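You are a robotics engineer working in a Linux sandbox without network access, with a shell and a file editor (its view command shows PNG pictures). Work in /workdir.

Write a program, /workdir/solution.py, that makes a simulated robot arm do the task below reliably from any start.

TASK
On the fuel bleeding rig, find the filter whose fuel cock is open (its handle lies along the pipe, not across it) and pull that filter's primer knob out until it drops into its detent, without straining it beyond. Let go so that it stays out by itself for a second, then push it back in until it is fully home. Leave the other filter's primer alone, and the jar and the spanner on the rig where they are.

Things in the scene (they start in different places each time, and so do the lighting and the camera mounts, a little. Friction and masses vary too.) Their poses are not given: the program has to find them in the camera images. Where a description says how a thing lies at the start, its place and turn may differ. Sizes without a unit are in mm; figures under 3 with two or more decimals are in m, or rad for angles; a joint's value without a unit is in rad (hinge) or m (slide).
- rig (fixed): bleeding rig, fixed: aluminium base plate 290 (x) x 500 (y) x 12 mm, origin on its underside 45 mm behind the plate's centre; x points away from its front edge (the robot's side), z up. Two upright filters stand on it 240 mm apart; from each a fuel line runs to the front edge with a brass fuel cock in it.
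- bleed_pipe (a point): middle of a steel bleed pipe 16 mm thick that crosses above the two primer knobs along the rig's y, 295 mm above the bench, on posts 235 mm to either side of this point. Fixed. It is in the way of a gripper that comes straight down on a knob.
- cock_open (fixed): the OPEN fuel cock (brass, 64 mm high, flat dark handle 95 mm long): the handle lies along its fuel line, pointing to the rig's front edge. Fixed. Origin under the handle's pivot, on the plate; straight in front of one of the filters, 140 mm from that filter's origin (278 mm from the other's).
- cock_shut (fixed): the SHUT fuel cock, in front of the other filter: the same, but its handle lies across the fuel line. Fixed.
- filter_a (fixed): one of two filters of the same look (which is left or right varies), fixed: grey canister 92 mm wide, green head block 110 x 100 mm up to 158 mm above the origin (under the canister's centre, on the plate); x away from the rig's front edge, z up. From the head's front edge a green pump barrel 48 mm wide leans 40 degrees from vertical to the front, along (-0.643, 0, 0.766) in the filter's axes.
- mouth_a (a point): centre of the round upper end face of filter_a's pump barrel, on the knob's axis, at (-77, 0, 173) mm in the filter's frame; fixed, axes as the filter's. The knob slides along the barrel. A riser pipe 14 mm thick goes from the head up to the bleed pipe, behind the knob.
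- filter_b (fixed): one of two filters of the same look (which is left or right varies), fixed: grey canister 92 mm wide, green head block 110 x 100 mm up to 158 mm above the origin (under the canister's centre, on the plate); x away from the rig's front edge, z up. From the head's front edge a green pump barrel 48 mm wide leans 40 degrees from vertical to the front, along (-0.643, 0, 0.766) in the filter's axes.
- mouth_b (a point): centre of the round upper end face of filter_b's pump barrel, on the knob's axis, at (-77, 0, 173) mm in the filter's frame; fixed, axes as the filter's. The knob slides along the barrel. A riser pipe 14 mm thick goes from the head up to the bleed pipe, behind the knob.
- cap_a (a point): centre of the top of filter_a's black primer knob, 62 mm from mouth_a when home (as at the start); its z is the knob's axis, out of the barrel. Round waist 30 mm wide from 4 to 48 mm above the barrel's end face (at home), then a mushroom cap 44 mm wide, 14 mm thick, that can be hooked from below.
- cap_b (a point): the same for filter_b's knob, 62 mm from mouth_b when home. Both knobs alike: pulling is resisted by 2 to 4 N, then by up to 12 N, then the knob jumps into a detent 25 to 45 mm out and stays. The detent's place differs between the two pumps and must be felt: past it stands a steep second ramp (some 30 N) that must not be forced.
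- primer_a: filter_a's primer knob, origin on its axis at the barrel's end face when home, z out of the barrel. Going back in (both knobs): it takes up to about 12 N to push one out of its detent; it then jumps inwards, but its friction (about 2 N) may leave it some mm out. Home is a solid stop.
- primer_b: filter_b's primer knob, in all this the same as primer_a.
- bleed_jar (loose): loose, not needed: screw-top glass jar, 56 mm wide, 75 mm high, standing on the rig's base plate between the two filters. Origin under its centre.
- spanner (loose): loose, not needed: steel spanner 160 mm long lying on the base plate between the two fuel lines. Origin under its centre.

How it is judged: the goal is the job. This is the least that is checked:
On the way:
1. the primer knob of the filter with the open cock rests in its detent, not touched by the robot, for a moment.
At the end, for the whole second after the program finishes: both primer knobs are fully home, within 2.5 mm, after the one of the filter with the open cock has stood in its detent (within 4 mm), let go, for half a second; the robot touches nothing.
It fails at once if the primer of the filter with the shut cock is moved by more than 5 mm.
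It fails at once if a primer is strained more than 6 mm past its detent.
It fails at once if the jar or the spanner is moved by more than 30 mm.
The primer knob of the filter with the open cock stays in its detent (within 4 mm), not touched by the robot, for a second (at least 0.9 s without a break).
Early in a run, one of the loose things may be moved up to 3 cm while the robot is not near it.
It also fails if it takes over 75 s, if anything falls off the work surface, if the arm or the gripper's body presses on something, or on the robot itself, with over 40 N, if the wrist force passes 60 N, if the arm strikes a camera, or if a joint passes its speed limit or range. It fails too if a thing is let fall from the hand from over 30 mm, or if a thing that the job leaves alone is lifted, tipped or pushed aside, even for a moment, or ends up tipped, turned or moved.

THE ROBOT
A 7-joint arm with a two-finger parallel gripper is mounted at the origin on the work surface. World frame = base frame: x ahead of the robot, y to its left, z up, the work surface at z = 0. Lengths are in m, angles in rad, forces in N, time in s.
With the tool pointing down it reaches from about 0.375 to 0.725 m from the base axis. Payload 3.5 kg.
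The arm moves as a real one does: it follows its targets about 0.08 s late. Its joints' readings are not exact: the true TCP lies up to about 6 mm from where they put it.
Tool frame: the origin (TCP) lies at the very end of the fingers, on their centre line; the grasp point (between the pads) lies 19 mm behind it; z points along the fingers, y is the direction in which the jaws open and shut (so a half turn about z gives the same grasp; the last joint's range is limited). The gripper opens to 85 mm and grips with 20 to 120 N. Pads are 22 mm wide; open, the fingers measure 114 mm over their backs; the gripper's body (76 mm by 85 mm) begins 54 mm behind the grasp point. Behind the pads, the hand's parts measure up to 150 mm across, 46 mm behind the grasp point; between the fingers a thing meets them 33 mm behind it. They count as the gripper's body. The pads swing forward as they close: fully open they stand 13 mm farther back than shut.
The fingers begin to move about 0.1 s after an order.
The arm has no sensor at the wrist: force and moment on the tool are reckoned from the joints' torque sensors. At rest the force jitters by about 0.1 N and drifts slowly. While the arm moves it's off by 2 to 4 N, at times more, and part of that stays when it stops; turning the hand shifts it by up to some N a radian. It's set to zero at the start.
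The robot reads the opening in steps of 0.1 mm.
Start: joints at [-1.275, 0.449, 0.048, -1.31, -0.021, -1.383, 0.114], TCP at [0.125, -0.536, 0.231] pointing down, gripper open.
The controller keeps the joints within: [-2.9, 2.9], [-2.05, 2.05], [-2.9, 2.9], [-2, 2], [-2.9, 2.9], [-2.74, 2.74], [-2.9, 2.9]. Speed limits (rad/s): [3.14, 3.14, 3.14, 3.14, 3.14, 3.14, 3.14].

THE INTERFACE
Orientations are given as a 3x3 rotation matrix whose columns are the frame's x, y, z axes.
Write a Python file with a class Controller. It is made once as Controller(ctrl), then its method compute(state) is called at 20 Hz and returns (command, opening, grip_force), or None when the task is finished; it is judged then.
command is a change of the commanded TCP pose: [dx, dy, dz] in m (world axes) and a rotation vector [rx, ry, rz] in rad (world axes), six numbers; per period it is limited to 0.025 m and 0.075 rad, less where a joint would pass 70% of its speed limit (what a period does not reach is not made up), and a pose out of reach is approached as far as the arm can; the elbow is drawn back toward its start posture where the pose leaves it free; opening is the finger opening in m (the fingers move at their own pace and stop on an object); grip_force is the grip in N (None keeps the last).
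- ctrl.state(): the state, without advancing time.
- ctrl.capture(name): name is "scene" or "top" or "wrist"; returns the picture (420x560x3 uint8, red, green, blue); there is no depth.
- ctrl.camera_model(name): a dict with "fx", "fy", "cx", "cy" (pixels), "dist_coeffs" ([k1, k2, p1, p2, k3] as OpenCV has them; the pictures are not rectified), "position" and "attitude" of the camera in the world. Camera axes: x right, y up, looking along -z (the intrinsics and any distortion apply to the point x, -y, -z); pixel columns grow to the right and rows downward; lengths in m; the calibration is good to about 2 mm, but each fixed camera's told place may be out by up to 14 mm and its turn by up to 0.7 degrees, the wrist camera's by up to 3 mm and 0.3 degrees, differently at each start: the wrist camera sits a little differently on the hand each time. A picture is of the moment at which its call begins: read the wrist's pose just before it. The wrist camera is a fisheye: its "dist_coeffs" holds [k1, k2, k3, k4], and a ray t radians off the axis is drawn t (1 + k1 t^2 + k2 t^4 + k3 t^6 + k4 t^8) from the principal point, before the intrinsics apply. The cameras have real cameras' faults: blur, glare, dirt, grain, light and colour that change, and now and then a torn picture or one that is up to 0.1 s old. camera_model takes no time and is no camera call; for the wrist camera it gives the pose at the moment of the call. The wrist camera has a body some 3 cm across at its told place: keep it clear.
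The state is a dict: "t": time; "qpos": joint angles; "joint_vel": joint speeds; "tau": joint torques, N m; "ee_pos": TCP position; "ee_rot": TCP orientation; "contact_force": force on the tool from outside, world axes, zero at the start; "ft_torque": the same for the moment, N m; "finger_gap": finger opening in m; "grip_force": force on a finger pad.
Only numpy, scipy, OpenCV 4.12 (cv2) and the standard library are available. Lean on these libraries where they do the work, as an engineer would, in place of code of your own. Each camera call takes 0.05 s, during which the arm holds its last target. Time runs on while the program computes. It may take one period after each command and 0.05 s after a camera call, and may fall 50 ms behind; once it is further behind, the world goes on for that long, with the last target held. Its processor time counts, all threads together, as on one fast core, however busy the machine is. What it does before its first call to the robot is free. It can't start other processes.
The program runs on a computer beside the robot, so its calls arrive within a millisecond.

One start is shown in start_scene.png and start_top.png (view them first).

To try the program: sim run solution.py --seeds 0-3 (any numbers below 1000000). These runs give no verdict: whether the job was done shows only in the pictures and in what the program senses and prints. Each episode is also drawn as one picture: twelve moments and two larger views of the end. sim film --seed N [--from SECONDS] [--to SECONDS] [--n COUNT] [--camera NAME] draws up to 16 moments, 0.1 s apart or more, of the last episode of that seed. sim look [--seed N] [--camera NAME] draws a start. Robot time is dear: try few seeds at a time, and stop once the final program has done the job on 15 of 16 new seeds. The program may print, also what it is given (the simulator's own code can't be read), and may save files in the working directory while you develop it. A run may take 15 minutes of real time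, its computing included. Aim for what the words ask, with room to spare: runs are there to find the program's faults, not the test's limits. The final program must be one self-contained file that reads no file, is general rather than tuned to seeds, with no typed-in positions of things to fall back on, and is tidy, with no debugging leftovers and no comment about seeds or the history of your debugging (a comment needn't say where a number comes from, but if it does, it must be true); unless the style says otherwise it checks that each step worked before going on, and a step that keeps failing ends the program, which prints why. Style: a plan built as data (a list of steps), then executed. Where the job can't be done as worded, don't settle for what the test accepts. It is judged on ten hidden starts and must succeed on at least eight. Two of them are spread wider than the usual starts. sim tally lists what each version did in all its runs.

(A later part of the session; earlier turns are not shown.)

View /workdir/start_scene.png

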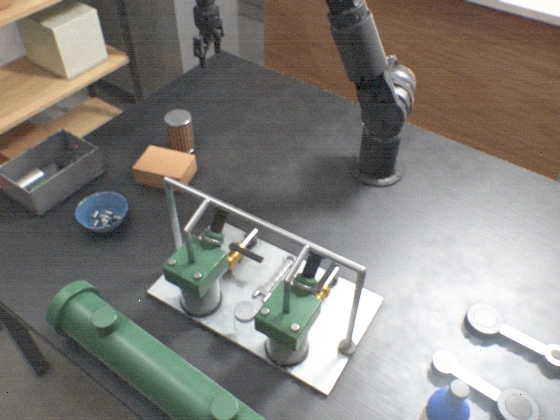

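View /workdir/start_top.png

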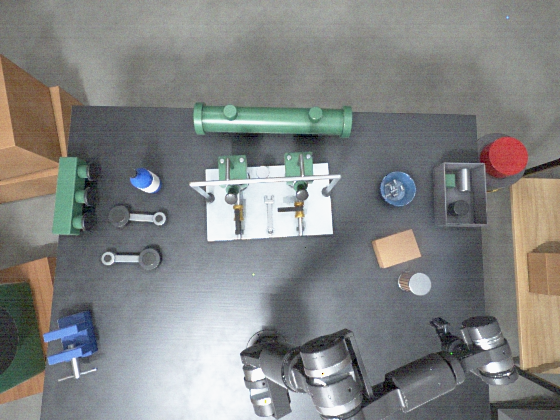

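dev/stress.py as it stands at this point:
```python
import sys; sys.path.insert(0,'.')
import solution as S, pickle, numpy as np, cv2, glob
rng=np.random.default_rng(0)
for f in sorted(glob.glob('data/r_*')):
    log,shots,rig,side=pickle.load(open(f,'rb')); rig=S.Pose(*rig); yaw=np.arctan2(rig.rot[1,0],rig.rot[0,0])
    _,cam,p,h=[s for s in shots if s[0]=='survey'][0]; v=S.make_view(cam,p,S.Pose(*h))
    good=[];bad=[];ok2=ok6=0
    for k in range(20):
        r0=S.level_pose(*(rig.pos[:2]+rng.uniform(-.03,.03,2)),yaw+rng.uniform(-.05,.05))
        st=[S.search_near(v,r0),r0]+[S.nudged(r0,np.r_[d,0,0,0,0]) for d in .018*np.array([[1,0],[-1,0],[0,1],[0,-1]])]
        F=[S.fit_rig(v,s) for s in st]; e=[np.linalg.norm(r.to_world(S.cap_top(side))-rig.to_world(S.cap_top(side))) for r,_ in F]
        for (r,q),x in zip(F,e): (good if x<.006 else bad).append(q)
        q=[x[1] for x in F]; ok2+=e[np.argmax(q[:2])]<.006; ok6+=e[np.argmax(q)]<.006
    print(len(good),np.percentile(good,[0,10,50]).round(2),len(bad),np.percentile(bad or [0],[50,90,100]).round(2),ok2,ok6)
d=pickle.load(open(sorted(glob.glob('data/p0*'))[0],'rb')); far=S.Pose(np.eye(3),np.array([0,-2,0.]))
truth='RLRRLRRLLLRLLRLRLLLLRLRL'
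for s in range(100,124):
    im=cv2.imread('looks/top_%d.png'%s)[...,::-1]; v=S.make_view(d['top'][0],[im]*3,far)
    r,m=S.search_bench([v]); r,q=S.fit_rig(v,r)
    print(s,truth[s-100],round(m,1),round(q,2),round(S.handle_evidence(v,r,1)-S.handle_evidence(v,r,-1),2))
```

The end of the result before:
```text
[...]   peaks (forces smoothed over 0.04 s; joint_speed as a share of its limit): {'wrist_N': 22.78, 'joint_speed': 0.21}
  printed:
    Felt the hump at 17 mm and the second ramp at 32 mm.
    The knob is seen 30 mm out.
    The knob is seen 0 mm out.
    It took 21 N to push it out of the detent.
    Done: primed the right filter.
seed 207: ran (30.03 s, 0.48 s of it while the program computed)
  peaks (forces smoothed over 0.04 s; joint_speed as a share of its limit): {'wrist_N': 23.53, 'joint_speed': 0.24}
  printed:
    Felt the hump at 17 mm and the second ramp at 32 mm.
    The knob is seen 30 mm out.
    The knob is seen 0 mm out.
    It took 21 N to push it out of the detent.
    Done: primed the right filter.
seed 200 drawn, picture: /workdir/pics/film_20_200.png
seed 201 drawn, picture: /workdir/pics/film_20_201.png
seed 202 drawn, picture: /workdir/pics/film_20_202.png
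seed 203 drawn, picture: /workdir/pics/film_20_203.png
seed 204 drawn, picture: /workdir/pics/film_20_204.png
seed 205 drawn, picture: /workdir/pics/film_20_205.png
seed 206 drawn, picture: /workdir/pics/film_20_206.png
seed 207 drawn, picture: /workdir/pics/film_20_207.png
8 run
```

```bash
cd /workdir; sim run solution.py --seeds 208-215 | grep -v drawn; for s in $(seq 200 215); do p=$(sim look --seed $s --camera top | awk '{print $2}'); mv $p looks/top_$s.png; done
python3 -c "
import cv2,numpy as np,glob
I=[]
for s in range(200,216):
    a=cv2.resize(cv2.imread('looks/top_%d.png'%s)[120:280,160:400],(240,200))
    f=cv2.imread(glob.glob('pics/film_*_%d.png'%s)[-1]); b=cv2.resize(f[675+130:675+301,600+171:600+429],(240,200))
    a=np.hstack([a,b]);cv2.putText(a,str(s),(3,16),0,.6,(0,255,255),2);I.append(a)
cv2.imwrite('/tmp/b.png',np.vstack([np.hstack(I[i:i+4]) for i in range(0,16,4)]))"; sim tally solution.py
```

View /tmp/b.png

```text
seed 208: ran (29.97 s, 0.47 s of it while the program computed)
  peaks (forces smoothed over 0.04 s; joint_speed as a share of its limit): {'wrist_N': 21.81, 'joint_speed': 0.21}
  printed:
    Felt the hump at 17 mm and the second ramp at 32 mm.
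    The knob is seen 29 mm out.
    The knob is seen -1 mm out.
    It took 19 N to push it out of the detent.
    Done: primed the right filter.
seed 209: ran (31.2 s, 0.45 s of it while the program computed)
  peaks (forces smoothed over 0.04 s; joint_speed as a share of its limit): {'wrist_N': 21.57, 'joint_speed': 0.21}
  printed:
    Felt the hump at 31 mm and the second ramp at 44 mm.
    The knob is seen 42 mm out.
    The knob is seen 0 mm out.
    It took 19 N to push it out of the detent.
    Done: primed the left filter.
seed 210: ran (30.23 s, 0.43 s of it while the program computed)
  peaks (forces smoothed over 0.04 s; joint_speed as a share of its limit): {'wrist_N': 23.0, 'joint_speed': 0.21}
  printed:
    Felt the hump at 18 mm and the second ramp at 32 mm.
    The knob is seen 30 mm out.
    The knob is seen -1 mm out.
    It took 21 N to push it out of the detent.
    Done: primed the right filter.
seed 211: ran (29.31 s, 0.46 s of it while the program computed)
  peaks (forces smoothed over 0.04 s; joint_speed as a share of its limit): {'wrist_N': 23.33, 'joint_speed': 0.21}
  printed:
    Felt the hump at 18 mm and the second ramp at 33 mm.
    The knob is seen 30 mm out.
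    The knob is seen -1 mm out.
    It took 19 N to push it out of the detent.
    Done: primed the left filter.
seed 212: ran (30.03 s, 0.48 s of it while the program computed)
  peaks (forces smoothed over 0.04 s; joint_speed as a share of its limit): {'wrist_N': 19.69, 'joint_speed': 0.21}
  printed:
    Felt the hump at 18 mm and the second ramp at 33 mm.
    The knob is seen 29 mm out.
    The knob is seen -1 mm out.
    It took 18 N to push it out of the detent.
    Done: primed the right filter.
seed 213: ran (33.17 s, 0.42 s of it while the program computed)
  peaks (forces smoothed over 0.04 s; joint_speed as a share of its limit): {'wrist_N': 23.08, 'joint_speed': 0.21}
  printed:
    Felt the hump at 30 mm and the second ramp at 45 mm.
    The knob is seen 42 mm out.
    The knob is seen -1 mm out.
    It took 22 N to push it out of the detent.
    Done: primed the right filter.
seed 214: ran (32.36 s, 0.46 s of it while the program computed)
  peaks (forces smoothed over 0.04 s; joint_speed as a share of its limit): {'wrist_N': 22.69, 'joint_speed': 0.21}
  printed:
    Felt the hump at 29 mm and the second ramp at 44 mm.
    The knob is seen 41 mm out.
    The knob is seen -2 mm out.
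    It took 18 N to push it out of the detent.
    Done: primed the left filter.
seed 215: ran (30.02 s, 0.42 s of it while the program computed)
  peaks (forces smoothed over 0.04 s; joint_speed as a share of its limit): {'wrist_N': 22.04, 'joint_speed': 0.21}
  printed:
    Felt the hump at 18 mm and the second ramp at 32 mm.
    The knob is seen 30 mm out.
    The knob is seen 0 mm out.
    It took 20 N to push it out of the detent.
    Done: primed the left filter.
8 run
version 1, dev/probe0.py: 2 runs, on seeds 0-1; peak wrist force 0 N, highest fall 0 mm, largest shift of a thing to be left alone 0 mm
version 2, dev/probe1.py: 1 runs, on seeds 1; peak wrist force 2 N, highest fall 0 mm, largest shift of a thing to be left alone 0 mm
version 3, dev/probe2.py: 1 runs, on seeds 2; peak wrist force 24 N, highest fall 0 mm, largest shift of a thing to be left alone 0 mm
version 4, dev/probe3.py: 1 runs, on seeds 2; peak wrist force 27 N, highest fall 0 mm, largest shift of a thing to be left alone 0 mm
version 5, dev/probe4.py: 1 runs, on seeds 2; peak wrist force 21 N, highest fall 0 mm, largest shift of a thing to be left alone 0 mm
version 6, dev/logged.py: 4 runs, on seeds 0-3; peak wrist force 24 N, highest fall 0 mm, largest shift of a thing to be left alone 0 mm
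version 7, dev/forced.py: 2 runs, on seeds 4-5; peak wrist force 22 N, highest fall 0 mm, largest shift of a thing to be left alone 0 mm
version 8, solution.py as it stands: 16 runs, on seeds 200-215; peak wrist force 24 N, highest fall 0 mm, largest shift of a thing to be left alone 0 mm
```

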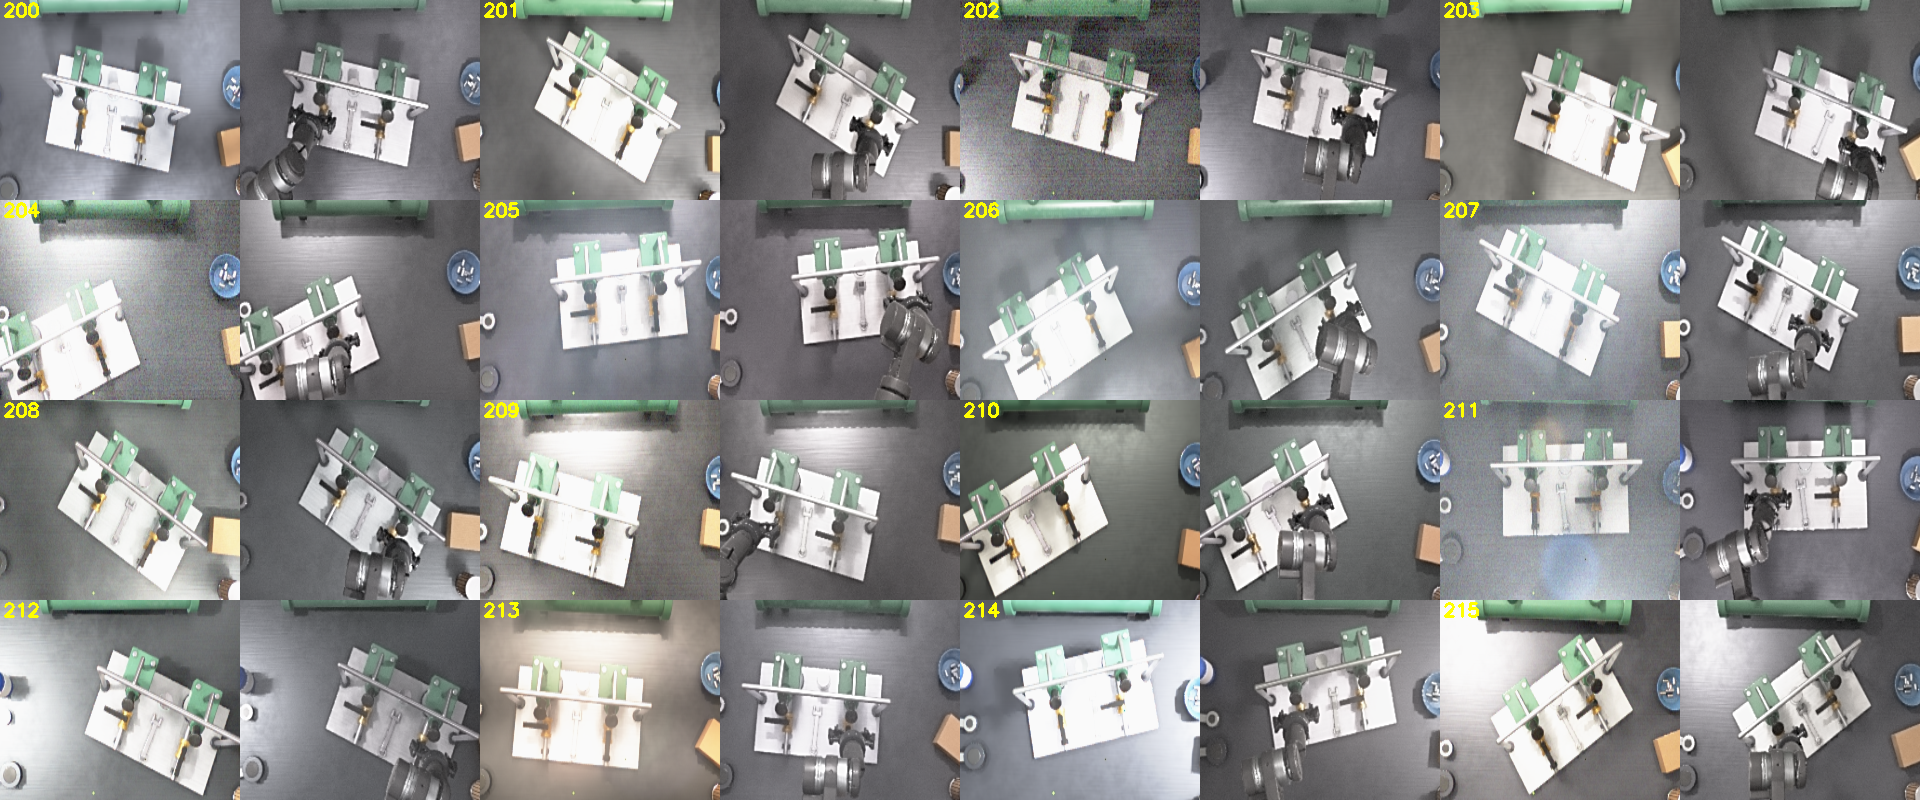

